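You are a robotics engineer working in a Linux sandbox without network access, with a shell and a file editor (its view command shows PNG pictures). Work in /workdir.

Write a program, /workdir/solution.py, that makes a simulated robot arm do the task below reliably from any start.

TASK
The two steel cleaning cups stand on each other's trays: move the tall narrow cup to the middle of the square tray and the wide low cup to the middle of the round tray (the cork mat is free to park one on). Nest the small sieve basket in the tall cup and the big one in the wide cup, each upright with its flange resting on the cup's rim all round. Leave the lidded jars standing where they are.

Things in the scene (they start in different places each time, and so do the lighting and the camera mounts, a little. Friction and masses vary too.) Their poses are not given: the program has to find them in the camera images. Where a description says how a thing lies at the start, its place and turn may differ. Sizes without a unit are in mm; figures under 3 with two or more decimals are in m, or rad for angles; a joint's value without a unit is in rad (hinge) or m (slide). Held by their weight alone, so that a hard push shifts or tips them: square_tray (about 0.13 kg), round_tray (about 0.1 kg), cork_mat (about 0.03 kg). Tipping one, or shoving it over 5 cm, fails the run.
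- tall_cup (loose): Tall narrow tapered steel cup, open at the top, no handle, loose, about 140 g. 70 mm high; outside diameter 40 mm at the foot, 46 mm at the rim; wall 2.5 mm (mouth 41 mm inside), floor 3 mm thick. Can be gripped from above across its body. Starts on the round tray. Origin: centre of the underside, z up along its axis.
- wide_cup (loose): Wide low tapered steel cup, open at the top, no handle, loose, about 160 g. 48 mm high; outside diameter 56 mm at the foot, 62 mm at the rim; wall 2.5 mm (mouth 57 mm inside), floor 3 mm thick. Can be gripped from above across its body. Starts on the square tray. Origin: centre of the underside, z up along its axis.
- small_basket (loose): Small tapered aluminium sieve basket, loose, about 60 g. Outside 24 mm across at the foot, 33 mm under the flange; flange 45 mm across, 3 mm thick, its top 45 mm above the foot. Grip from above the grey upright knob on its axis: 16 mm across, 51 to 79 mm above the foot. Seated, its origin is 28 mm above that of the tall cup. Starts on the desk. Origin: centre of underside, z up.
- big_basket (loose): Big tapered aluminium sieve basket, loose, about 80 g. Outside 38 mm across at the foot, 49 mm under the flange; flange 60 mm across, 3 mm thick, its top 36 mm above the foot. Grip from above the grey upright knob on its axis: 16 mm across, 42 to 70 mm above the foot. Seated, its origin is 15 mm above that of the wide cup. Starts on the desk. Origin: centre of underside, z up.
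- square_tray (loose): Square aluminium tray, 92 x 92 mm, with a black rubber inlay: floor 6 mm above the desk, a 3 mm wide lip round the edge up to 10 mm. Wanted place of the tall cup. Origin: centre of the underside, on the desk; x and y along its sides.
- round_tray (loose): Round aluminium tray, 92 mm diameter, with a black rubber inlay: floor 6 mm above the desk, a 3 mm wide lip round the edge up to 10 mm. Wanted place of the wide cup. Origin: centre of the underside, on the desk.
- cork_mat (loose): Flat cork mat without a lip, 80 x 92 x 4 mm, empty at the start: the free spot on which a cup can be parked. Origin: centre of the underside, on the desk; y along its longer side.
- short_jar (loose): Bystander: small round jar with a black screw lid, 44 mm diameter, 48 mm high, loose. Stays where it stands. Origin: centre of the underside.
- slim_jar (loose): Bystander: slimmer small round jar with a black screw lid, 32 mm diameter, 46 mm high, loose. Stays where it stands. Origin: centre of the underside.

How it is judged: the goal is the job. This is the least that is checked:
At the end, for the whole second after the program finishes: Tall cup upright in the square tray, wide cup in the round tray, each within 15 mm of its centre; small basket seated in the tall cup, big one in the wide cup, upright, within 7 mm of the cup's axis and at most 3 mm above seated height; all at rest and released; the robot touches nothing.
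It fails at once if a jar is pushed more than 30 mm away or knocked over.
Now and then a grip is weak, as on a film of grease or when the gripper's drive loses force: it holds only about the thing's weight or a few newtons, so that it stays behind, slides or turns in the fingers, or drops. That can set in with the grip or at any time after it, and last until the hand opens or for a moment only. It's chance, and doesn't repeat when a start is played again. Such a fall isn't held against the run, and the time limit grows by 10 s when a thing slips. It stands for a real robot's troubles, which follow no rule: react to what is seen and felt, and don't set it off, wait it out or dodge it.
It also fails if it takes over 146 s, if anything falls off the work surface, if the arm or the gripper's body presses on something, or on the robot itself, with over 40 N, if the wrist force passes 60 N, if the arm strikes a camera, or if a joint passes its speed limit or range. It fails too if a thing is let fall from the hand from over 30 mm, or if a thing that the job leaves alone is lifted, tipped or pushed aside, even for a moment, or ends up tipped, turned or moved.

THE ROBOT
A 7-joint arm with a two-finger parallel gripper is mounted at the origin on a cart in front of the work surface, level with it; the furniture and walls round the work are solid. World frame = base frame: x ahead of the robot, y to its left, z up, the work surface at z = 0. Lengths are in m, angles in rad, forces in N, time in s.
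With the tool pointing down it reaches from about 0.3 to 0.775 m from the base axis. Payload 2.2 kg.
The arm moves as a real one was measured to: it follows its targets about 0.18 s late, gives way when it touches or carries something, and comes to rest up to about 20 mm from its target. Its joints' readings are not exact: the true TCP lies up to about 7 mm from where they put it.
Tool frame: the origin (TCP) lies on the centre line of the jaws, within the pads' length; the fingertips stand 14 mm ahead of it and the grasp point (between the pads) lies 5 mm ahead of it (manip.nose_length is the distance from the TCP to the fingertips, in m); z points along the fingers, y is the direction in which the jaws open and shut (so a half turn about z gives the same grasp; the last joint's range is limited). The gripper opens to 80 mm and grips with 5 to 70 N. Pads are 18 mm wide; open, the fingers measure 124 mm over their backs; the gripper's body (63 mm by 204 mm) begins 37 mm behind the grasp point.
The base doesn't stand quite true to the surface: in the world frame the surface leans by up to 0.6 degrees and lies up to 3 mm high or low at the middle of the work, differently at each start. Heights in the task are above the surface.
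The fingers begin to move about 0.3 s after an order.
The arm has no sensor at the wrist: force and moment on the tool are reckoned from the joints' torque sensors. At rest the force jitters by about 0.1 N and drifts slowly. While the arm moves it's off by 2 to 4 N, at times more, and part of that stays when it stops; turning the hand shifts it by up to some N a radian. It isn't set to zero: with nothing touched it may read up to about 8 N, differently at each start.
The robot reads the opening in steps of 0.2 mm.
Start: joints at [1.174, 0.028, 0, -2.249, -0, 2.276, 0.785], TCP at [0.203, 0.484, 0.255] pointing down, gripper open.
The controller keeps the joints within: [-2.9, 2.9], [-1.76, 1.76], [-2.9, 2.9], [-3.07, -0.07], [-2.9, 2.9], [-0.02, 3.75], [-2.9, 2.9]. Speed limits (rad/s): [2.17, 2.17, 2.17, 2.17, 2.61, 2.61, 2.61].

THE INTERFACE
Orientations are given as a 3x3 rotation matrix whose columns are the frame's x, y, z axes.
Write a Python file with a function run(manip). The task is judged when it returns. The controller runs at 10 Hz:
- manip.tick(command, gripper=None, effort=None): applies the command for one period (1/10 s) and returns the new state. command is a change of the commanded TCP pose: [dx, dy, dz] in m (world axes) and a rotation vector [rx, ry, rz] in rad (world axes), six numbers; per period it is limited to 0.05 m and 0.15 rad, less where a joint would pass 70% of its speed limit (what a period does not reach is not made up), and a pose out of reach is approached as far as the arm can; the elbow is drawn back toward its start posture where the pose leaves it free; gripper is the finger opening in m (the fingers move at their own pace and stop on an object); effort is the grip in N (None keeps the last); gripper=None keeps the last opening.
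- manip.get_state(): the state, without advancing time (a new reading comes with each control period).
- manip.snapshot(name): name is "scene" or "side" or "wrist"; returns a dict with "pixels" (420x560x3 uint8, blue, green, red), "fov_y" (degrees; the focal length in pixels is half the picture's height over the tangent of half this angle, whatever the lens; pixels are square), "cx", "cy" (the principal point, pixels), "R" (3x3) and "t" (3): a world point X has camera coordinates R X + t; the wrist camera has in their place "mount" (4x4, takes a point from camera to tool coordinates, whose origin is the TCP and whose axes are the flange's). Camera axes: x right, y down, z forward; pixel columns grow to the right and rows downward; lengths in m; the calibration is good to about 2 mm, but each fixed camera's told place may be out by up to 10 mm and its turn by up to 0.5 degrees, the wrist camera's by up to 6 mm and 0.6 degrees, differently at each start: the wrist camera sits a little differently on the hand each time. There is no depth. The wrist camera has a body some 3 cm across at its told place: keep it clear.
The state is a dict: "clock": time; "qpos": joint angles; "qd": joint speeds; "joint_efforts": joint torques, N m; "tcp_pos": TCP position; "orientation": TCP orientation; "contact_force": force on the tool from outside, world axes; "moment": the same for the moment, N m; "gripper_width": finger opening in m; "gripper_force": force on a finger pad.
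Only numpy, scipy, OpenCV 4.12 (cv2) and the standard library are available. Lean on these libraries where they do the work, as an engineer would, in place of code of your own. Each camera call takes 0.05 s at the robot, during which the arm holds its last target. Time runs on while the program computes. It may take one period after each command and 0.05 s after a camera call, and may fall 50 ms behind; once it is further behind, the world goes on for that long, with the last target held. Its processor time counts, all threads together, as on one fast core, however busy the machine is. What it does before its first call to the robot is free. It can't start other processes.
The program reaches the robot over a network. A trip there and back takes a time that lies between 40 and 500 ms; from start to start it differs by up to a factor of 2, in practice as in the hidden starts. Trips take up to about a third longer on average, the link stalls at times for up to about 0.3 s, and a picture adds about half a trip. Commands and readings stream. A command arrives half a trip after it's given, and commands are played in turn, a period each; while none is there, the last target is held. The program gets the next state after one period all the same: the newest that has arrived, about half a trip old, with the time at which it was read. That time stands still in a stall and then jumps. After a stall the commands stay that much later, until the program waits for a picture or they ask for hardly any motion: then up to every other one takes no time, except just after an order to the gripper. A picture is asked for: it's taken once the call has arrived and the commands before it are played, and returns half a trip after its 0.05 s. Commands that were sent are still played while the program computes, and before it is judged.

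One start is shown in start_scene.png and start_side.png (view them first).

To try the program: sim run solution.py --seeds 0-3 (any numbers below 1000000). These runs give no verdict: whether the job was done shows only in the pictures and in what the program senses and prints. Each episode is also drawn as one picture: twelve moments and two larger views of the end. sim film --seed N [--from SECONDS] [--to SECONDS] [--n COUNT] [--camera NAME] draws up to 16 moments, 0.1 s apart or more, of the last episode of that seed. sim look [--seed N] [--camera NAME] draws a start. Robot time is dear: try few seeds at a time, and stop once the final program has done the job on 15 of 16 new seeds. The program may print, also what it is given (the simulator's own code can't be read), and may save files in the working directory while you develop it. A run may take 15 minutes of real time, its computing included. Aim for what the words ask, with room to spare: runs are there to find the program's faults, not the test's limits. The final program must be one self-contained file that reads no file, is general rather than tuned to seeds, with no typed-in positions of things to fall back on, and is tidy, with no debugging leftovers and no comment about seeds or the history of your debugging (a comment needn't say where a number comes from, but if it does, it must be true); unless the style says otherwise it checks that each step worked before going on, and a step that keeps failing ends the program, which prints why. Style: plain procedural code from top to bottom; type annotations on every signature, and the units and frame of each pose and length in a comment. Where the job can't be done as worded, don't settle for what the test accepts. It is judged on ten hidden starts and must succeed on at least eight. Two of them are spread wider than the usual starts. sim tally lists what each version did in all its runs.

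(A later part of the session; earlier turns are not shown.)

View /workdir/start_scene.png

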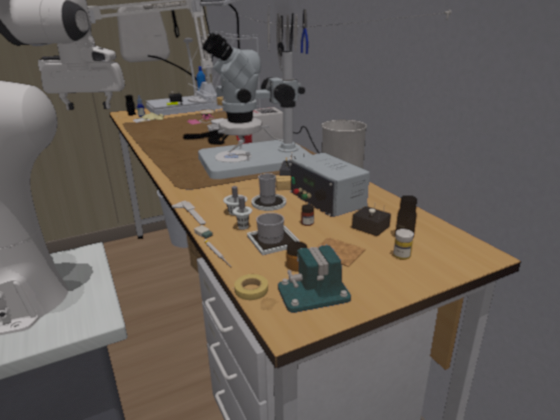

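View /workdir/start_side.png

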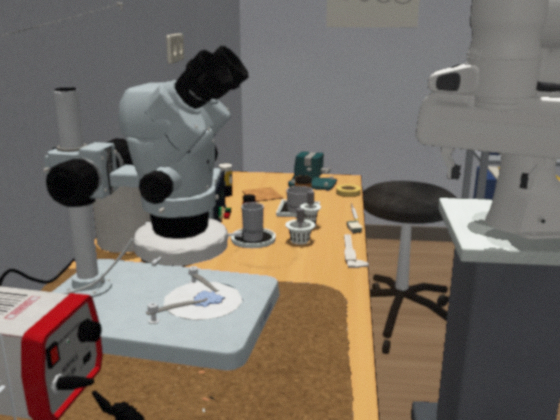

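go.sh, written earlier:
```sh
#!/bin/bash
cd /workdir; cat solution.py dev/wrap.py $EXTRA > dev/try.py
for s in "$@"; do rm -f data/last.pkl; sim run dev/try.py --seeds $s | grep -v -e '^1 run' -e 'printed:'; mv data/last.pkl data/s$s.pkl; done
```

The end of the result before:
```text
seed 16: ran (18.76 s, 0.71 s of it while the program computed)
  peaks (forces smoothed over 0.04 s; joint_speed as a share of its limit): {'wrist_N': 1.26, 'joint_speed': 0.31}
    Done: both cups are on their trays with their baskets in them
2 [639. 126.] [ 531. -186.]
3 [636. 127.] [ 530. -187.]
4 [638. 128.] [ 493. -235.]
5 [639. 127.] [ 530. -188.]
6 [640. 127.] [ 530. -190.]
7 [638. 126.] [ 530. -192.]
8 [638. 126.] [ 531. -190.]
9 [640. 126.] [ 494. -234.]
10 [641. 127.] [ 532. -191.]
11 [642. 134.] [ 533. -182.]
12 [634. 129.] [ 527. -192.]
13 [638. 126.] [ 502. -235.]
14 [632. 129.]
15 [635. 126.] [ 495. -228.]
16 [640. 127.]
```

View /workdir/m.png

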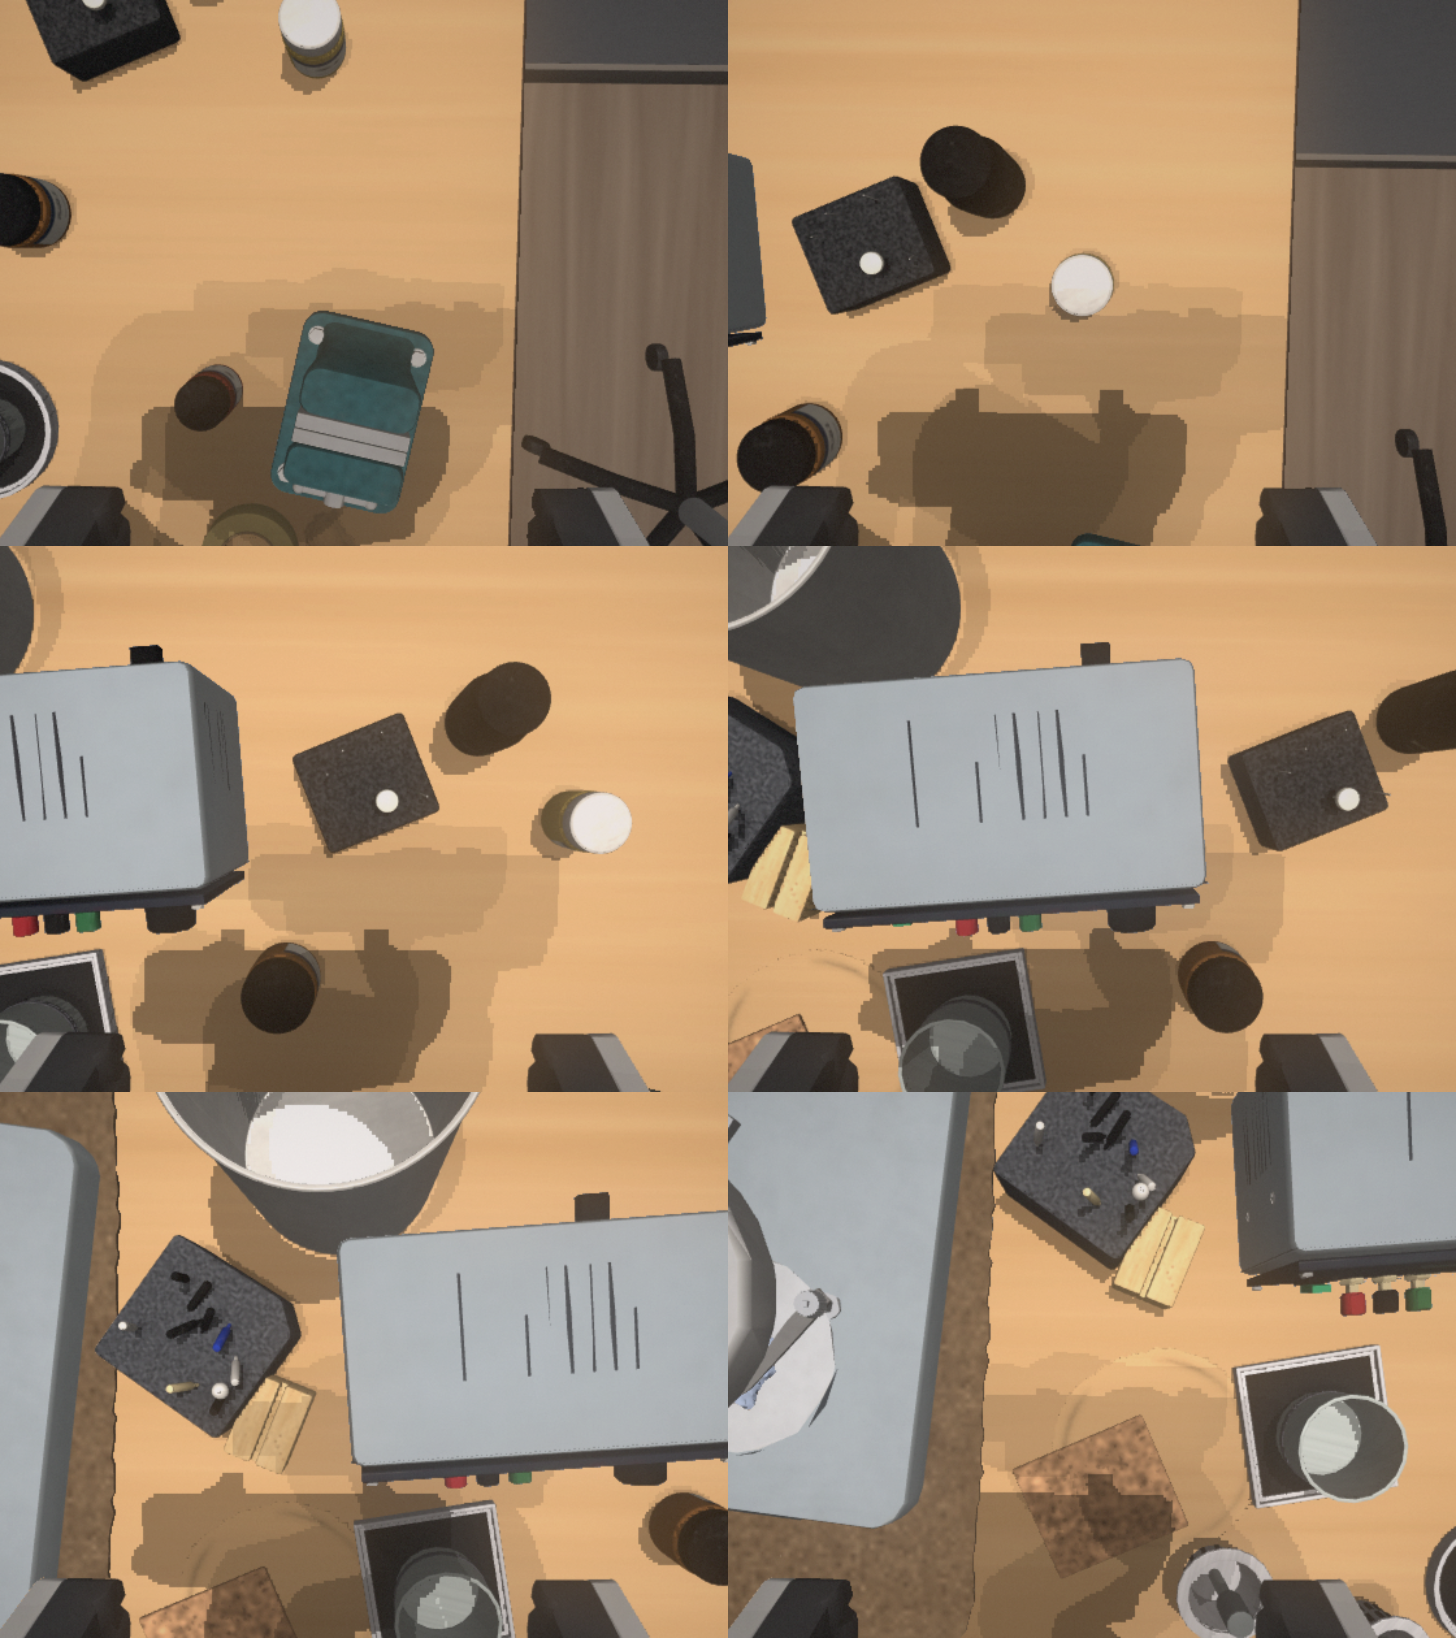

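```bash
cd /workdir && cat solution.py
```

```bash
cd /workdir && cat dev/t8.py dev/t11.py dev/t9.py dev/go.sh dev/drop.py dev/wrap.py; ls data; sim tally
```

View /workdir/m.png

```text
"""Swap the two cleaning cups between their trays and nest a sieve basket in each.

Everything is found with the wrist camera, by fitting the things' known outlines to edges
in its pictures. Conventions, unless a comment says otherwise: lengths in m, angles in rad,
forces in N, times in s; a pose is a 4x4 matrix that takes points from a thing's (or the
tool's, or the camera's) frame to the world frame as the arm's joint readings give it.
"""
from collections import Counter
from contextlib import suppress
from dataclasses import dataclass, field
from typing import Any

import cv2
import numpy as np
from scipy.optimize import least_squares
from scipy.spatial.transform import Rotation

cv2.setNumThreads(1)
Array = np.ndarray
Scene = dict[str, Array]  # name of a thing -> its pose in the world
Cone = tuple[float, float, float, float]  # lower radius, lower z, upper radius, upper z
MM = 0.001
PERIOD = 0.1  # s
UP = np.array([0.0, 0.0, 1.0])

# ---------------------------------------------------------------- the things

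# Each thing's bulk as a stack of cones; mm, in the thing's frame.
SOLIDS = {
    "tall_cup": [(20, 0, 23, 70)],
    "wide_cup": [(28, 0, 31, 48)],
    "small_basket": [(12, 0, 16.5, 42), (22.5, 42, 22.5, 45), (8, 51, 8, 79)],
    "big_basket": [(19, 0, 24.5, 33), (30, 33, 30, 36), (8, 42, 8, 70)],
    "short_jar": [(22, 0, 22, 48)],
    "slim_jar": [(16, 0, 16, 46)],
    "round_tray": [(46, 0, 46, 10)],
    "square_tray": [(62, 0, 62, 10)],
    "cork_mat": [(58, 0, 58, 4)],
}
# The edges that show in pictures: radius (the square tray: half its side) and z in mm in
# the thing's frame, +1 if brighter inside, and whether only the camera's side of it shows.
RINGS = {
    "tall_cup": [(22.65, 70, 1, False), (20.45, 70, -1, False), (19.9, 0.1, 1, True)],
    "wide_cup": [(30.6, 48, 1, False), (28.45, 48, -1, False), (28.05, 1.1, 1, True)],
    "small_basket": [(22.3, 43.8, 1, False), (14.6, 45, -1, False), (7.3, 79, 1, False),
                     (7.4, 52.1, -1, True)],
    "big_basket": [(29.75, 34.9, 1, False), (22.6, 36, -1, False), (7.3, 70, 1, False),
                   (7.4, 43, -1, True)],
    "short_jar": [(22, 48, -1, False)],
    "slim_jar": [(16, 46, -1, False)],
    "round_tray": [(45.8, 10, 1, False), (40, 6.5, -1, False)],
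    "square_tray": [(46, 10, 1, False), (40, 6.5, -1, False)],
}
# Height of a thing's origin above that of the support it rests on or in; m.
SEAT = {"round_tray": 6 * MM, "square_tray": 6 * MM, "cork_mat": 4 * MM,
        "tall_cup": 28 * MM, "wide_cup": 15 * MM}
# Where each thing belongs, and how far off that support's axis it may be left; m.
HOME = {"wide_cup": ("round_tray", 6 * MM), "tall_cup": ("square_tray", 6 * MM),
        "big_basket": ("wide_cup", 1.5 * MM), "small_basket": ("tall_cup", 2 * MM)}
# Height of the TCP above the thing's origin, width gripped, opening to come and go with; m.
GRIP = {"tall_cup": (58 * MM, 45 * MM, 68 * MM), "wide_cup": (42 * MM, 61 * MM, 80 * MM),
        "small_basket": (69 * MM, 16 * MM, 44 * MM), "big_basket": (60 * MM, 16 * MM, 44 * MM)}
GRIP_FORCE = 30.0  # N
TRIES = 4  # of one step, before the job is given up
TIME_LIMIT = 146.0  # s
MOVE_TIME = 19.0  # s to allow for moving one thing

# The bench's fixed equipment, measured in the pictures, as boxes to keep clear of:
# centre x, y, length, width (m, world), turn about z (rad), height (m).
FURNITURE = [
    (0.745, 0.128, 0.140, 0.190, 0.1, 0.100),  # power supply
    (0.667, 0.095, 0.030, 0.110, 0.1, 0.062),  # its terminals and knob
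    (0.480, -0.228, 0.075, 0.070, -0.2, 0.088),  # vise jaws
    (0.425, -0.222, 0.040, 0.050, -0.2, 0.055),  # vise screw
    (0.468, -0.232, 0.125, 0.090, -0.2, 0.022),  # vise foot
    (0.678, 0.258, 0.050, 0.050, -0.4, 0.035),  # wooden block
    (0.650, 0.490, 0.320, 0.200, -0.1, 0.030),  # microscope foot
    (0.640, 0.500, 0.220, 0.140, -0.1, 0.430),  # microscope
    (0.735, -0.055, 0.075, 0.075, 0.4, 0.050),  # pin block
    (0.705, -0.205, 0.040, 0.040, 0.0, 0.065),  # pill bottle
    (0.775, -0.135, 0.045, 0.045, 0.0, 0.100),  # brown bottle
    (0.375, -0.162, 0.060, 0.060, 0.0, 0.020),  # tape roll
    (0.380, 0.110, 0.035, 0.420, 0.0, 0.014),  # tools along the front edge
]
# The part of the desk that is searched, as a grid of world x, y; m.
CELL = 1.25 * MM
AREA = np.array([[0.37, -0.29], [0.69, 0.40]])
GRID = np.stack(np.meshgrid(*[np.arange(a, b, CELL) for a, b in AREA.T], indexing="ij"), axis=-1)

# ---------------------------------------------------------------- the robot

# Modified Denavit-Hartenberg rows of the arm: a (m), d (m), alpha (rad).
LINKS = [(0, 0.333, 0), (0, 0, -np.pi / 2), (0, 0.316, np.pi / 2), (0.0825, 0, np.pi / 2),
         (-0.0825, 0.384, -np.pi / 2), (0, 0, np.pi / 2), (0.088, 0, np.pi / 2)]
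FLANGE_TO_TCP = 0.0986  # m
# How the arm gives way: springs at the flange (N/m, N m/rad) and in the joints (N m/rad),
# against each joint's steady load and dry friction (N m), fitted to recorded motions.
FLANGE_SPRING = np.diag([750.0, 750, 750, 15, 15, 15])
JOINT_SPRING = np.diag([40.0, 30, 50, 25, 35, 25, 10])
JOINT_LOAD = np.array([-0.6, -1.45, -0.9, 0.85, 0.1, 0.08, -0.06])
JOINT_FRICTION = np.array([0.35, 1.55, 0.3, 1.35, 0.6, 0.42, 0.45])
PAD_CORNER = np.array([4.8, 0.0, 13.6]) * MM  # the pad tips as the camera sees them; tool frame
FINGERTIP = 14 * MM  # ahead of the TCP


class StepFailed(Exception):
    """A step did not have the effect it should have had."""


class Touched(StepFailed):
    """The hand, or the thing in it, was stopped by something."""


@dataclass
class Arm:
    manip: Any
    state: dict
    goal: Array  # pose the TCP is meant to have
    command: Array  # pose last commanded: the goal plus what friction and load take away
    mount: Array = field(default_factory=lambda: np.eye(4))  # wrist camera -> tool
    sliding: Array = field(default_factory=lambda: np.zeros(7))  # joints' last directions, -1..1
    trim: Array = field(default_factory=lambda: np.zeros(3))  # summed tracking error; m, world
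    trail: list[Array] = field(default_factory=list)  # TCP goal of each period; m, world
    opening: float = 0.08  # as last ordered; m
    held_width: float = 0.0  # opening around the thing being carried, else 0; m


@dataclass
class View:
    pixels: Array
    lens: Array  # camera matrix; pixels
    camera: Array  # pose of the camera
    tool: Array  # pose of the TCP
    hand: Array  # 1 where a finger covers the picture
    metal: Array  # log brightness, raised where grey: metal beats the desk even in shadow
    red: Array  # log of the red channel


# ---------------------------------------------------------------- geometry

def make_pose(position: Array, rotation: Array = np.eye(3)) -> Array:
    pose = np.eye(4)
    pose[:3, :3], pose[:3, 3] = rotation, position
    return pose


def transform(pose: Array, points: Array) -> Array:
    return points @ pose[:3, :3].T + pose[:3, 3]


def nudged(pose: Array, change: Array) -> Array:
    """The pose shifted by change[:3] and turned in place by change[3:], in world axes."""
    turn = Rotation.from_rotvec(change[3:]).as_matrix()
    return make_pose(pose[:3, 3] + change[:3], turn @ pose[:3, :3])


def change_between(start: Array, end: Array) -> Array:
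    """The shift and rotation vector, in world axes, that nudge one pose into the other."""
    turn = Rotation.from_matrix(end[:3, :3] @ start[:3, :3].T).as_rotvec()
    return np.r_[end[:3, 3] - start[:3, 3], turn]


def at_height(pose: Array, z: float) -> Array:
    return make_pose(np.r_[pose[:2, 3], z], pose[:3, :3])


def pointing_down(position: Array, yaw: float, pitch: float = 0.0) -> Array:
    """A TCP pose; at yaw 0 the jaws open along world y, and pitch turns the camera forward."""
    return make_pose(position, Rotation.from_euler("ZXY", [yaw, np.pi, pitch]).as_matrix())


def yaw_of(pose: Array) -> float:
    return float(np.arctan2(pose[0, 1], -pose[1, 1]))


def lean_of(pose: Array) -> float:
    return float(np.arccos(np.clip(pose[2, 2], -1, 1)))


def distance_across(first: Array, second: Array) -> float:
    """Horizontal distance between two poses."""
    return float(np.linalg.norm(first[:2, 3] - second[:2, 3]))


def height_of(name: str) -> float:
    return SOLIDS[name][-1][3] * MM


def collar_of(name: str) -> Array:
    """The middle of a cup's rim or of a basket's flange (its underside); m, thing's frame."""
    return SOLIDS[name][0][3] * MM * UP


def circle(radius: float, z: float, count: int) -> Array:
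    """Points (m) on a level circle whose radius and height are given in mm."""
    angle = np.arange(count) * 2 * np.pi / count
    return np.c_[radius * np.cos(angle), radius * np.sin(angle), np.full(count, z)] * MM


# ---------------------------------------------------------------- the wrist camera

def lens_matrix(shot: dict) -> Array:
    focal = shot["pixels"].shape[0] / 2 / np.tan(np.radians(shot["fov_y"]) / 2)
    return np.array([[focal, 0, shot["cx"]], [0, focal, shot["cy"]], [0, 0, 1]])


def project(lens: Array, camera: Array, points: Array) -> Array:
    """Pixel (column, row) of points given in the frame that the camera's pose is in."""
    rays = (points - camera[:3, 3]) @ camera[:3, :3] @ lens.T
    return rays[..., :2] / np.maximum(rays[..., 2:], 0.01)


def pad_corners(shots: list[dict]) -> Array:
    """Pixels of the open pads' inner tips, left then right: they are dark in every shot."""
    zoom, first_row = 4, 290
    red = np.max([shot["pixels"][first_row:, :, 2] for shot in shots], axis=0)
    red = cv2.resize(red, None, fx=zoom, fy=zoom)
    corners = []
    for part, mirrored in ((red[:, :170 * zoom], False), (red[:, ::-1][:, :200 * zoom], True)):
        dark = part < 0.5 * (np.percentile(part, 3) + np.median(part))
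        dark = cv2.morphologyEx(dark.astype(np.uint8), cv2.MORPH_OPEN, np.ones((9, 9)))
        _, labels, stats, _ = cv2.connectedComponentsWithStats(dark)
        pad = labels == 1 + np.argmax(stats[1:, cv2.CC_STAT_AREA])
        top = np.argmax(pad.sum(axis=1) > 12 * zoom)
        inner = np.nonzero(pad[top + 4 * zoom:top + 14 * zoom].any(axis=0))[0].max() + 1
        top = np.median(np.argmax(pad[:, inner - 24 * zoom:inner - 8 * zoom], axis=0))
        column = red.shape[1] - inner if mirrored else inner
        corners.append([column / zoom - 0.5, top / zoom - 0.5 + first_row])
    return np.array(corners)


def calibrate_mount(shots: list[dict], opening: float) -> Array:
    """The camera's pose in the tool frame, corrected so that the pads are where they appear."""
    seen = pad_corners(shots)
    corners = PAD_CORNER + np.outer([-1, 1], [0, opening / 2, 0])
    told, lens = shots[0]["mount"], lens_matrix(shots[0])

    def misfit(change: Array) -> Array:
        error = project(lens, nudged(told, change), corners) - seen
        return np.r_[error.ravel() / 0.4, change[:3] / (4 * MM), change[3:] / 0.005]

    change = least_squares(misfit, np.zeros(6), x_scale=MM).x
    if np.linalg.norm(change[:3]) > 14 * MM:
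        raise StepFailed("the finger pads are not where the wrist camera should see them")
    return nudged(told, change)


def square_up(mount: Array, views: list[View], points: list[Array]) -> Array:
    """The mount, tilted about the pads so that two sightings of one world point agree."""
    first, second = (transform(np.linalg.inv(v.tool), p) for v, p in zip(views, points))
    expected = transform(np.linalg.inv(views[1].tool) @ views[0].tool, first)
    moved = first - expected
    tilt = Rotation.align_vectors([moved], [first - second])[0]
    if tilt.magnitude() > 0.05:
        return mount
    return make_pose(PAD_CORNER, tilt.as_matrix()) @ make_pose(-PAD_CORNER) @ mount


def fill_hull(mask: Array, outline: Array) -> None:
    cv2.fillConvexPoly(mask, cv2.convexHull(np.round(outline).astype(np.int32)), 1)


def make_view(shot: dict, state: dict, mount: Array) -> View:
    pixels, lens = shot["pixels"], lens_matrix(shot)
    tool = make_pose(state["tcp_pos"], state["orientation"])
    hand = np.zeros(pixels.shape[:2], np.uint8)
    for side in (-1, 1):
        finger = [(x, side * (state["gripper_width"] / MM / 2 + y), z)  # mm, tool frame
                  for x in (-10, 7) for y, z in ((-1, 14), (14, 14), (-1, -20), (26, -20))]
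        fill_hull(hand, project(lens, mount, np.array(finger) * MM))
    light = np.log(pixels.astype(np.float32) + 8)
    metal = light[..., 0] + 1.5 * cv2.GaussianBlur(light[..., 0] - light[..., 2], (0, 0), 0.6)
    return View(pixels, lens, tool @ mount, tool, hand, metal, light[..., 2].copy())


def shade(view: View, name: str) -> Array:
    """The image in which this thing's edges show best."""
    return view.red if name.endswith("jar") else view.metal


def lookup(image: Array, places: Array, outside: int = 0) -> Array:
    """The image's values at a 2-D array of pixel positions."""
    return cv2.remap(image, places.astype(np.float32), None, cv2.INTER_LINEAR, borderValue=outside)


def edge_field(image: Array, blur: float) -> Array:
    """The gradient, levelled so that faint edges in shadow count nearly as much as strong ones."""
    smooth = cv2.GaussianBlur(image, (0, 0), blur)
    across, down = cv2.Sobel(smooth, -1, 1, 0), cv2.Sobel(smooth, -1, 0, 1)
    scale = cv2.magnitude(across, down) + 0.24 / blur
    return cv2.merge([across / scale, down / scale])


# ---------------------------------------------------------------- fitting outlines

def silhouette(view: View, pose: Array, cones: list[Cone]) -> Array:
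    """1 where the cones of a thing at this pose cover the picture."""
    mask = np.zeros_like(view.hand)
    for r0, z0, r1, z1 in cones:
        points = np.vstack([circle(r0 + 1, z0, 24), circle(r1 + 1, z1, 24)])
        fill_hull(mask, project(view.lens, view.camera, transform(pose, points)))
    return mask


def ring_points(name: str, radius: float, z: float) -> tuple[Array, Array]:
    """Points (m) along one of the RINGS and their outward directions, in the thing's frame."""
    if name == "square_tray":
        side = np.c_[np.full(16, radius), np.linspace(-0.9, 0.9, 16) * radius, np.full(16, z)] * MM
        turns = Rotation.from_rotvec(np.outer(np.arange(4), UP) * np.pi / 2).as_matrix()
        return np.vstack([side @ turn.T for turn in turns]), np.repeat(turns[:, :, 0], 16, axis=0)
    count = int(np.clip(3.5 * radius, 24, 80))
    return circle(radius, z, count), circle(1 / MM, 0, count)


def visible_edges(view: View, name: str, pose: Array, hidden: Array) -> tuple[Array, Array]:
    """Edge points in sight (m, thing's frame) and the picture's direction to their bright side."""
    eye = transform(np.linalg.inv(pose), view.camera[:3, 3])
    points, normals = [], []
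    for radius, z, sign, near_side_only in RINGS[name]:
        ring, outward = ring_points(name, radius, z)
        at = project(view.lens, view.camera, transform(pose, ring))
        ahead = ring + MM * np.cross(UP, outward)
        along = project(view.lens, view.camera, transform(pose, ahead)) - at
< truncated lines 324-648 >
...(N)."""
    poses = [arm.goal, *path]
    changes = np.array([change_between(a, b) for a, b in zip(poses, poses[1:])])
    times = np.maximum(np.linalg.norm(changes[:, :3], axis=1) / speed,
                       np.linalg.norm(changes[:, 3:], axis=1) / 1.2) + 1e-6
    marks = np.r_[0, np.cumsum(times)]
    count = int(np.ceil((1.5 * marks[-1] + 0.15) / PERIOD))
    share = np.arange(1, count + 1) / count
    force, pushes = arm.state["contact_force"], 0
    for moment in marks[-1] * share ** 2 * (3 - 2 * share):
        leg = min(np.searchsorted(marks, moment), len(path)) - 1
        tick(arm, nudged(poses[leg], changes[leg] * (moment - marks[leg]) / times[leg]))
        pushes = pushes + 1 if np.linalg.norm(arm.state["contact_force"] - force) > guard else 0
        if pushes == 2:
            stop = tcp_pose(arm)
            for part in (1 / 3, 1 / 2, 1):
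                tick(arm, nudged(arm.goal, part * change_between(arm.goal, stop)))
            raise Touched("the hand ran into something")


def settle(arm: Arm, tolerance: float) -> None:
    """Hold the goal, for 2 s at most, until the TCP rests within tolerance (m) beside it."""
    for count in range(20):
        before = arm.state
        tick(arm, arm.goal)
        passed = arm.state["clock"] - before["clock"]
        resting = np.linalg.norm(arm.state["tcp_pos"] - before["tcp_pos"]) < 5 * MM * passed
        if count >= 3 and resting and distance_across(tcp_pose(arm), arm.goal) < tolerance:
            return


def move_jaws(arm: Arm, opening: float) -> float:
    """Open or close the jaws and wait until they have stopped; returns their opening (m)."""
    arm.opening, arm.held_width = opening, 0.0
    start = arm.state["gripper_width"]
    for _ in range(20):
        before = arm.state
        tick(arm, arm.goal, correct=False)
        width = arm.state["gripper_width"]
        fresh = arm.state["clock"] - before["clock"] > PERIOD / 2
        stopped = fresh and abs(width - before["gripper_width"]) < 0.4 * MM
        if abs(width - opening) < 2 * MM or (stopped and abs(width - start) > 3 * MM):
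            break
    return arm.state["gripper_width"]


def take_shot(arm: Arm) -> tuple[dict, dict]:
    """A wrist picture and the arm's state when it was taken."""
    shot = arm.manip.snapshot("wrist")
    arm.state = arm.manip.get_state()
    return shot, arm.state


def look(arm: Arm) -> View:
    settle(arm, 10 * MM)
    return make_view(*take_shot(arm), arm.mount)


def travel(arm: Arm, scene: Scene, end: Array, load: str | None = None) -> None:
    """Take the hand, and the load in it, to a TCP pose without touching anything."""
    parts = hand_parts(max(arm.opening, arm.state["gripper_width"]), load)
    bends = [0.03 * step for step in range(-4, 5)] if load else [0.0]
    route = plan_route(arm.goal, end, parts, obstacles(scene, (load,)), bends)
    speed = 0.16 if load else 0.3  # m/s
    if route[0][2, 3] > arm.goal[2, 3] + 2 * MM:
        glide(arm, route[:1], speed)
    glide(arm, route, speed)
    if route[-1][2, 3] > end[2, 3] + 2 * MM:
        glide(arm, [end], 0.12)


def lower(arm: Arm, end: Array, speed: float) -> None:
    """Line up above the TCP pose on the first part of the way down, then sink straight to it."""
    glide(arm, [at_height(end, 0.75 * arm.goal[2, 3] + 0.25 * end[2, 3]), end], speed, 11.0)


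# ---------------------------------------------------------------- the steps of the job

def overview(x: float, y: float) -> Array:
    """The TCP pose from which the camera looks down on the desk around this world x, y."""
    return pointing_down(np.array([x - 0.04, y, 0.28]), 0.0, 0.33)


def sweep(arm: Arm) -> list[tuple[dict, dict]]:
    """Pictures of the whole work area, with the arm's state at each."""
    shots = []
    for y in (0.23, 0.07, -0.09):  # m, world
        glide(arm, [overview(0.52, y)], 0.3)
        settle(arm, 10 * MM)
        shots.append(take_shot(arm))
    return shots


def survey(arm: Arm) -> Scene:
    """Calibrate the wrist camera and find everything."""
    pictures = [take_shot(arm)[0]]
    for _ in range(TRIES):
        shots = sweep(arm)
        pictures += [shot for shot, _ in shots]
        try:
            arm.mount = calibrate_mount(pictures, arm.state["gripper_width"])
            return find_things([make_view(shot, state, arm.mount) for shot, state in shots])
        except StepFailed as failure:
            print(f"Survey: {failure}")
    raise StepFailed("the survey keeps failing")


def viewing_height(name: str, pose: Array) -> float:
    """World z for the TCP from which a thing right below is seen whole."""
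    return pose[2, 3] + height_of(name) + (30 if name.endswith("basket") else 42) * MM


def in_cup(scene: Scene, name: str) -> bool:
    """Whether this is a basket that sits in its cup, however far off the middle."""
    cup = HOME[name][0]
    return cup.endswith("cup") and offset_from(scene, name, cup) < 7 * MM


def measure_standing(view: View, scene: Scene, name: str) -> None:
    """Bring the pose of a cup or basket below the hand up to date."""
    seen = None
    if in_cup(scene, name):
        # The cup gives the height; its rim is masked, as it could be taken for the flange's.
        cup = HOME[name][0]
        guess = make_pose(transform(scene[cup], collar_of(cup)) - collar_of(name))
        radius, z = SOLIDS[name][1][2:]
        rim = silhouette(view, scene[cup], [(radius + 3, height_of(cup) / MM) * 2])
        inside = silhouette(view, guess, [(radius - 4, z) * 2, SOLIDS[name][2]])
        seen = measure(view, name, [guess], 7 * MM, view.hand | (rim > inside), 0.2 * MM)
    if seen is None:
        seen = measure_on_foot(view, name, scene[name], 3 * MM)
    if seen is None:
        raise StepFailed("it is not where it should be")
    scene[name] = seen


def measure_load(view: View, name: str) -> Array:
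    """The carried thing's pose in the world, allowing for its having slid or turned."""
    pivot = view.tool @ make_pose(5 * MM * UP)  # the grasp point
    level_slack = 0.02 if name.endswith("cup") else 0.004  # rad; a flange alone says little of lean
    for pitches, lean_slack in (([0.0], level_slack), (np.arange(-0.5, 0.51, 0.1), 0.04)):
        guesses = [pivot @ pointing_down(np.zeros(3), 0.0, pitch)
                   @ make_pose((5 * MM - GRIP[name][0] - slide) * UP)
                   for pitch in pitches for slide in np.arange(-12, 25, 2) * MM]
        seen = measure(view, name, guesses, 5 * MM, view.hand, 2 * MM, lean_slack)
        if seen is not None:
            return seen
    raise StepFailed("it does not sit in the fingers as it should")


def pick(arm: Arm, scene: Scene, name: str) -> None:
    """Grip the thing from above, lift it a little and see that it has come along."""
    grip_height, width, opening = GRIP[name]
    yaw = choose_yaw(transform(scene[name], grip_height * UP), yaw_of(arm.goal),
                     hand_parts(opening), obstacles(scene, (name,)))
    arm.opening = opening
    above = pointing_down(transform(scene[name], grip_height * UP), yaw)
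    travel(arm, scene, at_height(above, viewing_height(name, scene[name])))
    measure_standing(look(arm), scene, name)
    grasp = pointing_down(transform(scene[name], grip_height * UP), yaw)
    lower(arm, grasp, 0.07)
    settle(arm, 1.5 * MM)
    closed = move_jaws(arm, 0.0)
    if abs(closed - width) > 4 * MM:
        raise StepFailed(f"the jaws closed to {closed / MM:.0f} mm")
    arm.held_width = closed
    glide(arm, [at_height(grasp, grasp[2, 3] + 18 * MM)], 0.06)
    view = look(arm)
    if arm.state["gripper_force"] < GRIP_FORCE / 2:
        raise StepFailed("the grip is weak")
    if view.tool[2, 3] - measure_load(view, name)[2, 3] > grip_height + 6 * MM:
        raise StepFailed("it slid in the fingers")


def aim(view: View, scene: Scene, name: str, support: str, gap: float, yaw: float,
        z_slack: float) -> Array:
    """The TCP pose that holds the load upright, gap (m) above its seat on the support."""
    load = measure_load(view, name)
    if support in RINGS:
        hidden = covered_by(view, {name: load})
        seen = measure(view, support, [scene[support]], 10 * MM, hidden, z_slack, z_slack)
        if seen is None:
            raise StepFailed(f"the {support} is not where it was")
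        scene[support] = seen
    neck = collar_of(name) * support.endswith("cup")  # the point that rests on the support
    in_hand = np.linalg.inv(view.tool) @ load
    pitch = np.arctan2(in_hand[0, 2], -in_hand[2, 2])
    turn = pointing_down(np.zeros(3), yaw, pitch if abs(pitch) > 0.06 else 0.0)[:3, :3]
    target = transform(scene[support], (SEAT[support] + gap) * UP + neck)
    return make_pose(target - turn @ transform(in_hand, neck), turn)


def place(arm: Arm, scene: Scene, name: str, support: str) -> None:
    """Set the carried thing down in the middle of the support, and let go."""
    grip_height, _, opening = GRIP[name]
    centre = scene[support][:3, 3]
    yaw = choose_yaw(centre + (SEAT[support] + grip_height) * UP, yaw_of(arm.goal),
                     hand_parts(opening), obstacles(scene, (name, support)))
    hover = height_of(support) + 18 * MM + grip_height  # TCP above the support's origin; m
    travel(arm, scene, pointing_down(centre + hover * UP, yaw), name)
    if support.endswith("cup"):
        high = look(arm)
        lower(arm, aim(high, scene, name, support, 14 * MM, yaw, 3 * MM), 0.05)
        rims = [transform(scene[support], collar_of(support))]
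        low = look(arm)
        aim(low, scene, name, support, 0.0, yaw, 0.1 * MM)
        rims.append(transform(scene[support], collar_of(support)))
        arm.mount = square_up(arm.mount, [high, low], rims)
        low.camera = low.tool @ arm.mount
        end = aim(low, scene, name, support, 0.0, yaw, 0.1 * MM)
    else:
        end = aim(look(arm), scene, name, support, -1 * MM, yaw, 3 * MM)
    try:
        lower(arm, end, 0.018)
        settle(arm, (0.6 if support.endswith("cup") else 2) * MM)
    except Touched:
        if arm.goal[2, 3] > end[2, 3] + 8 * MM:
            raise
    scene[name] = scene[support] @ make_pose(SEAT[support] * UP)
    move_jaws(arm, opening)


def inspect(arm: Arm, scene: Scene, name: str) -> None:
    """Draw the open hand up from the thing and see where the thing has come to stand."""
    glide(arm, [at_height(arm.goal, viewing_height(name, scene[name]))], 0.12)
    measure_standing(look(arm), scene, name)


def put_back(arm: Arm, scene: Scene, name: str) -> None:
    """Stand the thing in the hand where it was taken from."""
    grasp = pointing_down(transform(scene[name], GRIP[name][0] * UP), yaw_of(arm.goal))
    if distance_across(arm.goal, grasp) > 10 * MM:
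        yaw = choose_yaw(grasp[:3, 3], yaw_of(grasp), hand_parts(GRIP[name][2]),
                         obstacles(scene, (name,)))
        grasp = pointing_down(grasp[:3, 3], yaw)
        travel(arm, scene, at_height(grasp, grasp[2, 3] + 25 * MM), name)
    lower(arm, grasp, 0.03)
    settle(arm, 3 * MM)


def recover(arm: Arm, scene: Scene, name: str) -> None:
    """Empty the hand after a failed step, rise, and find the thing and its neighbours again."""
    if arm.held_width:
        try:
            put_back(arm, scene, name)
        except StepFailed as failure:
            print(f"Putting the {name} back: {failure}")
    if arm.state["gripper_width"] > 8 * MM:
        move_jaws(arm, GRIP[name][2])
        if distance_across(arm.goal, scene[name]) < 10 * MM:
            with suppress(StepFailed):
                inspect(arm, scene, name)
                return
    glide(arm, [at_height(arm.goal, max(arm.goal[2, 3], 0.18))], 0.2)
    arm.opening = 0.08
    glide(arm, [overview(min(arm.goal[0, 3], 0.58), min(arm.goal[1, 3], 0.25))], 0.3)
    view = look(arm)
    pose = find_again([view], scene, name)
    if pose is None:
        pose = find_again([make_view(*shot, arm.mount) for shot in sweep(arm)], scene, name)
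    if pose is None:
        raise StepFailed(f"the {name} is not standing anywhere")
    scene[name] = pose
    for other in RINGS.keys() - {name}:
        seen = measure(view, other, [scene[other]], 20 * MM, view.hand)
        if seen is not None and distance_across(seen, scene[other]) > 6 * MM:
            scene[other] = seen


def offset_from(scene: Scene, name: str, support: str) -> float:
    """How far (m) the thing is off the support's axis; infinite if not level on or in it."""
    neck = collar_of(name) * support.endswith("cup")  # the point that rests on the support
    gap = transform(scene[name], neck) - transform(scene[support], SEAT[support] * UP + neck)
    if abs(gap[2]) > (2.5 if support.endswith("cup") else 6) * MM or lean_of(scene[name]) > 0.06:
        return np.inf
    return float(np.linalg.norm(gap[:2]))


def next_move(scene: Scene, allowed: dict[str, float]) -> tuple[str, str] | None:
    """The thing to move next and its support; None if all are within the allowed offsets (m)."""
    for name, (support, _) in HOME.items():
        if offset_from(scene, name, support) <= allowed[name]:
            continue
        for basket in ("big_basket", "small_basket"):
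            if HOME[basket][0] == name and in_cup(scene, basket):
                return basket, "cork_mat"
        if name == "wide_cup" and distance_across(scene["tall_cup"], scene[support]) < 70 * MM:
            return "tall_cup", "cork_mat"
        return name, support
    return None


def do_job(arm: Arm) -> None:
    scene = survey(arm)
    allowed = {name: tolerance for name, (_, tolerance) in HOME.items()}
    tries = Counter()
    while move := next_move(scene, allowed):
        name, support = move
        offset = offset_from(scene, name, support)
        to_do = sum(offset_from(scene, other, HOME[other][0]) > allowed[other] for other in HOME)
        late = arm.state["clock"] + to_do * MOVE_TIME > TIME_LIMIT
        if support == HOME[name][0] and offset < allowed[name] + 4 * MM and (late or tries[move] >= 3):
            print(f"The {name} stays {offset / MM:.1f} mm off the middle: out of time or tries")
            allowed[name] += 4 * MM
            continue
        if tries[move] == TRIES:
            raise StepFailed(f"moving the {name} to the {support} keeps failing")
        tries[move] += 1
        try:
            pick(arm, scene, name)
            place(arm, scene, name, support)
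            inspect(arm, scene, name)
            print(f"{name} to {support}: {offset_from(scene, name, support) / MM:.1f} mm off the middle")
        except StepFailed as failure:
            print(f"{name} to {support}: {failure}")
            recover(arm, scene, name)


def run(manip: Any) -> None:
    state = manip.get_state()
    start = make_pose(state["tcp_pos"], state["orientation"])
    try:
        do_job(Arm(manip, state, start, start))
        print("Done: both cups are on their trays with their baskets in them")
    except StepFailed as failure:
        print(f"Stopped: {failure}")
```

```text
import pickle,sys,time;sys.path.insert(0,'.')
from solution import *
np.set_printoptions(linewidth=200,suppress=True,precision=1)
V=[]
for sd in range(2,16):
    L=pickle.load(open(f'data/s{sd}.pkl','rb'))
    for i,n in sorted({(f[0],f[1]) for f in L['fits'] if f[6]<.006 and f[0]>3}):
        if 'cup' in n: V.append((sd,i,n,make_view(*L['shots'][i])))
for step,zs,ls in ((2,2,.02),):
    R=[];t=time.process_time()
    for sd,i,n,v in V:
        g=[v.tool@pointing_down(np.zeros(3),0)@make_pose((-GRIP[n][0]-s)*UP) for s in np.arange(-3,25,step)*MM]
        p=search(v,n,g,.005,v.hand);p,s=refine(v,n,p,v.hand,zs*MM,ls);q=np.linalg.inv(v.tool)@p
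        R.append((s,q[0,3]*1000,(q[2,3]-GRIP[n][0])*1000,np.degrees(q[0,2])))
    R=np.array(R);print(step,zs,ls,np.round(np.sort(R[:,0])[:6]*100),R.mean(0),R.std(0),np.abs(R).max(0),(time.process_time()-t)/len(V))
    for (sd,i,n,v),r in zip(V,R):
        if abs(r[2])>2.2: print(sd,i,n,r)
import pickle,sys;sys.path.insert(0,'.')
from solution import *
np.set_printoptions(linewidth=200,suppress=True,precision=0)
for sd in range(2,17):
    L=pickle.load(open(f'data/s{sd}.pkl','rb'));r=[]
    for i,test,z in ((2,lambda b,g,r:(r>2.2*g)&(r>70),.022),(3,lambda b,g,r:(g>1.6*r)&(b>1.5*r)&(g>25),.03)):
        sh=L['shots'][i];v=make_view(sh[0],sh[1],L['mount']);m=test(*cv2.split(v.pixels.astype(float))).astype(np.uint8)
        if i==2: m[60:]=0;m[:,300:]=0
        else: m[:,:330]=0
        ys,xs=np.nonzero(m)
        if not len(xs): continue
        d=np.c_[xs,ys,np.ones(len(xs))]@np.linalg.inv(v.lens).T@v.camera[:3,:3].T;P=v.camera[:3,3]+d*((z-v.camera[2,3])/d[:,2])[:,None]
        r.append(np.array([np.percentile(P[:,0],2 if i==2 else 98),np.percentile(P[:,1],98)])*1000)
    print(sd,*r)
L=pickle.load(open('data/s16.pkl','rb'));o=[]
for sh in L['shots'][4:]:
    v=make_view(*sh);im=cv2.resize(np.clip(v.pixels*1.4,0,255).astype(np.uint8),None,fx=1.3,fy=1.3)
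    if len(sys.argv)>1:
      for x,y,l,w,a,h in FURNITURE:
        b=Rotation.from_rotvec(a*UP).apply([[i*l/2,j*w/2,z] for z in (0,h) for i,j in ((-1,-1),(1,-1),(1,1),(-1,1))])+[x,y,0]
        p=(project(v.lens,v.camera,b)*1.3).astype(int)
        if np.abs(p).max()>3000: continue
        for i in range(4):
            for a_,c in ((i,(i+1)%4),(i+4,(i+1)%4+4),(i,i+4)): cv2.line(im,tuple(p[a_]),tuple(p[c]),(0,255,0),1)
    o.append(im)
cv2.imwrite('m.png',np.vstack([np.hstack(o[:2]),np.hstack(o[2:4]),np.hstack(o[4:])]))
import pickle,sys;sys.path.insert(0,'.')
from solution import *
np.set_printoptions(linewidth=200,suppress=True,precision=0)
foot={'round_tray':.046,'square_tray':.055,'cork_mat':.05,'big_basket':.03,'small_basket':.0225,'short_jar':.022,'slim_jar':.016}
G=[];P={}
for sd in range(2,16):
    sc=[e for e in pickle.load(open(f'data/s{sd}.pkl','rb'))['ev'] if e[1]=='pick'][0][3]
    G.append(min(distance_across(sc[a],sc[b])-foot[a]-foot[b] for a in foot for b in foot if a<b))
    for n,p in sc.items(): P.setdefault(n,[]).append(p[:2,3]*1000)
print(np.sort(G)*1000)
for n in P: print(n,np.min(P[n],0),np.max(P[n],0))
rng=np.random.default_rng(0);rooms=[]
def room(name,pos,sc,lo):
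    parts=hand_parts(GRIP[name][2]);d=obstacles(sc,lo);y=np.linspace(-1.75,1.75,51);y=y[np.abs(np.pi/4+np.arctan2(pos[1],pos[0])-y)<2.65]
    return np.maximum(side_gaps(np.c_[np.tile(pos[:2],(len(y),1)),y],parts,d),pos[2]-parts[:,5:]-d[:,3]).min(axis=(1,2)).max()*1000
for k in range(300):
    sc={}
    for n,r in foot.items():
        while True:
            p=make_pose(np.r_[rng.uniform(.39+r,.66-r),rng.uniform(-.185+r,.37-r),0])
            if all(distance_across(p,q)>r+foot[m]+.008 for m,q in sc.items()): sc[n]=p;break
    up=lambda n,z:sc[n]@make_pose(z*UP)
    sc['tall_cup']=up('round_tray',.006);sc['wide_cup']=up('square_tray',.006);r=[]
    for n,s in (('tall_cup','cork_mat'),('wide_cup','round_tray'),('tall_cup','square_tray'),('big_basket','wide_cup'),('small_basket','tall_cup')):
        r.append(room(n,sc[n][:3,3]+GRIP[n][0]*UP,sc,(n,)));sc[n]=up(s,SEAT[s]);r.append(room(n,sc[n][:3,3]+GRIP[n][0]*UP,sc,(n,s)))
    rooms.append(r)
print(np.percentile(rooms,[0,1,5,50],axis=0))
#!/bin/bash
cd /workdir; cat solution.py dev/wrap.py $EXTRA > dev/try.py
for s in "$@"; do rm -f data/last.pkl; sim run dev/try.py --seeds $s | grep -v -e '^1 run' -e 'printed:'; mv data/last.pkl data/s$s.pkl; done
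# forced drops: (thing, trigger) read from a file
_PLAN=[tuple(x.split(':')) for x in open('dev/plan.txt').read().split()];_D=dict(n=0)
_tick2=tick
def tick(arm,goal,*a,**k):
    ev=[e for e in _L['ev'] if e[1] in('pick','place','inspect','recover')]
    if _D['n']:
        _D['n']-=1
        if not _D['n']: arm.opening=0.0
    elif ev and ev[-1][1]=='place' and arm.held_width:
        name,sup=ev[-1][2][:2];sc=ev[-1][3];share=distance_across(goal,sc[name])/max(distance_across(sc[sup],sc[name]),1e-3)
        for p in _PLAN:
            if p[0]==name and share>float(p[1]):
                _PLAN.remove(p);_D['n']=4;arm.opening=arm.held_width+.006;print('FORCED DROP',name,round(arm.state['clock'],1),'foot z',round((goal[2,3]-GRIP[name][0])*1000));break
    return _tick2(arm,goal,*a,**k)

# ---- development logger
import pickle as _pk, traceback as _tb, time as _time
_L=dict(ticks=[],fits=[],shots=[],ev=[])
_tick,_measure,_shot,_run=tick,measure,take_shot,run
_A=[None]
def tick(arm,goal,*a,**k):
    _A[0]=arm
    try: return _tick(arm,goal,*a,**k)
    finally: _L['ticks'].append((arm.goal.copy(),arm.command.copy(),arm.state,arm.opening,arm.trim.copy()))
def take_shot(arm):
    r=_shot(arm);_L['shots'].append((r[0],r[1],arm.mount));return r
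_refine=refine;_S=[0]
def refine(*a,**k):
    r=_refine(*a,**k);_S[0]=r;return r
def measure(view,name,guesses,reach,front,*a,**k):
    r=_measure(view,name,guesses,reach,front,*a,**k)
    i=[n for n,s in enumerate(_L['shots']) if s[0]['pixels'] is view.pixels][0]
    _L['fits'].append((i,name,_S[0][0],_S[0][1],r is not None,guesses,reach,front,a));return r
def _mark(fn):
    def w(*a,**k):
        _L['ev'].append((len(_L['ticks']),fn.__name__,[x for x in a if isinstance(x,(str,float))],{n:p.copy() for x in a if isinstance(x,dict) for n,p in x.items()}));return fn(*a,**k)
    return w
for _n in ('pick','place','inspect','move_jaws','look','travel','recover','set_upright'):
    if _n in globals(): globals()[_n]=_mark(globals()[_n])
def run(manip):
    try:
        _run(manip)
        if 'extra' in globals(): extra(_A[0])
    except Exception: _tb.print_exc(file=__import__('sys').stdout)
    finally:
        _L['mount']=_A[0].mount
        _pk.dump(_L,open('data/last.pkl','wb'))
dyn
r1.pkl
r2.pkl
r3.pkl
r4.pkl
r5.pkl
r6.pkl
r7.pkl
r8.pkl
r9.pkl
s0.pkl
s1.pkl
s10.pkl
s11.pkl
s12.pkl
s13.pkl
s14.pkl
s15.pkl
s15drop.pkl
s16.pkl
s2.pkl
s3.pkl
s4.pkl
s5.pkl
s6.pkl
s7.pkl
s8.pkl
s9.pkl
version 1, dev/p0.py: 1 runs, on seeds 0; peak wrist force 0 N, highest fall 0 mm, largest shift of a thing to be left alone 0 mm
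version 2, dev/p1.py: 1 runs, on seeds 0; peak wrist force 1 N, highest fall 0 mm, largest shift of a thing to be left alone 0 mm
version 3, dev/p2.py: 8 runs, on seeds 1-8; peak wrist force 2 N, highest fall 0 mm, largest shift of a thing to be left alone 0 mm
version 4, dev/try.py: 1 runs, on seeds 0; peak wrist force 8 N, highest fall 0 mm, largest shift of a thing to be left alone 0 mm
version 5, dev/try.py: 2 runs, on seeds 0-1; peak wrist force 3 N, highest fall 0 mm, largest shift of a thing to be left alone 0 mm
version 6, dev/try.py: 6 runs, on seeds 2-7; peak wrist force 3 N, highest fall 0 mm, largest shift of a thing to be left alone 0 mm
version 7, dev/try.py: 6 runs, on seeds 8-13; peak wrist force 4 N, highest fall 0 mm, largest shift of a thing to be left alone 0 mm
version 8, dev/try.py: 4 runs, on seeds 11-12,14-15; peak wrist force 4 N, highest fall 0 mm, largest shift of a thing to be left alone 0 mm
version 9, dev/try.py: 2 runs, on seeds 12,15; peak wrist force 17 N, highest fall 14 mm, largest shift of a thing to be left alone 41 mm
version 10, dev/try.py: 1 runs, on seeds 16; peak wrist force 1 N, highest fall 0 mm, largest shift of a thing to be left alone 0 mm
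The program as it stands hasn't run.
```

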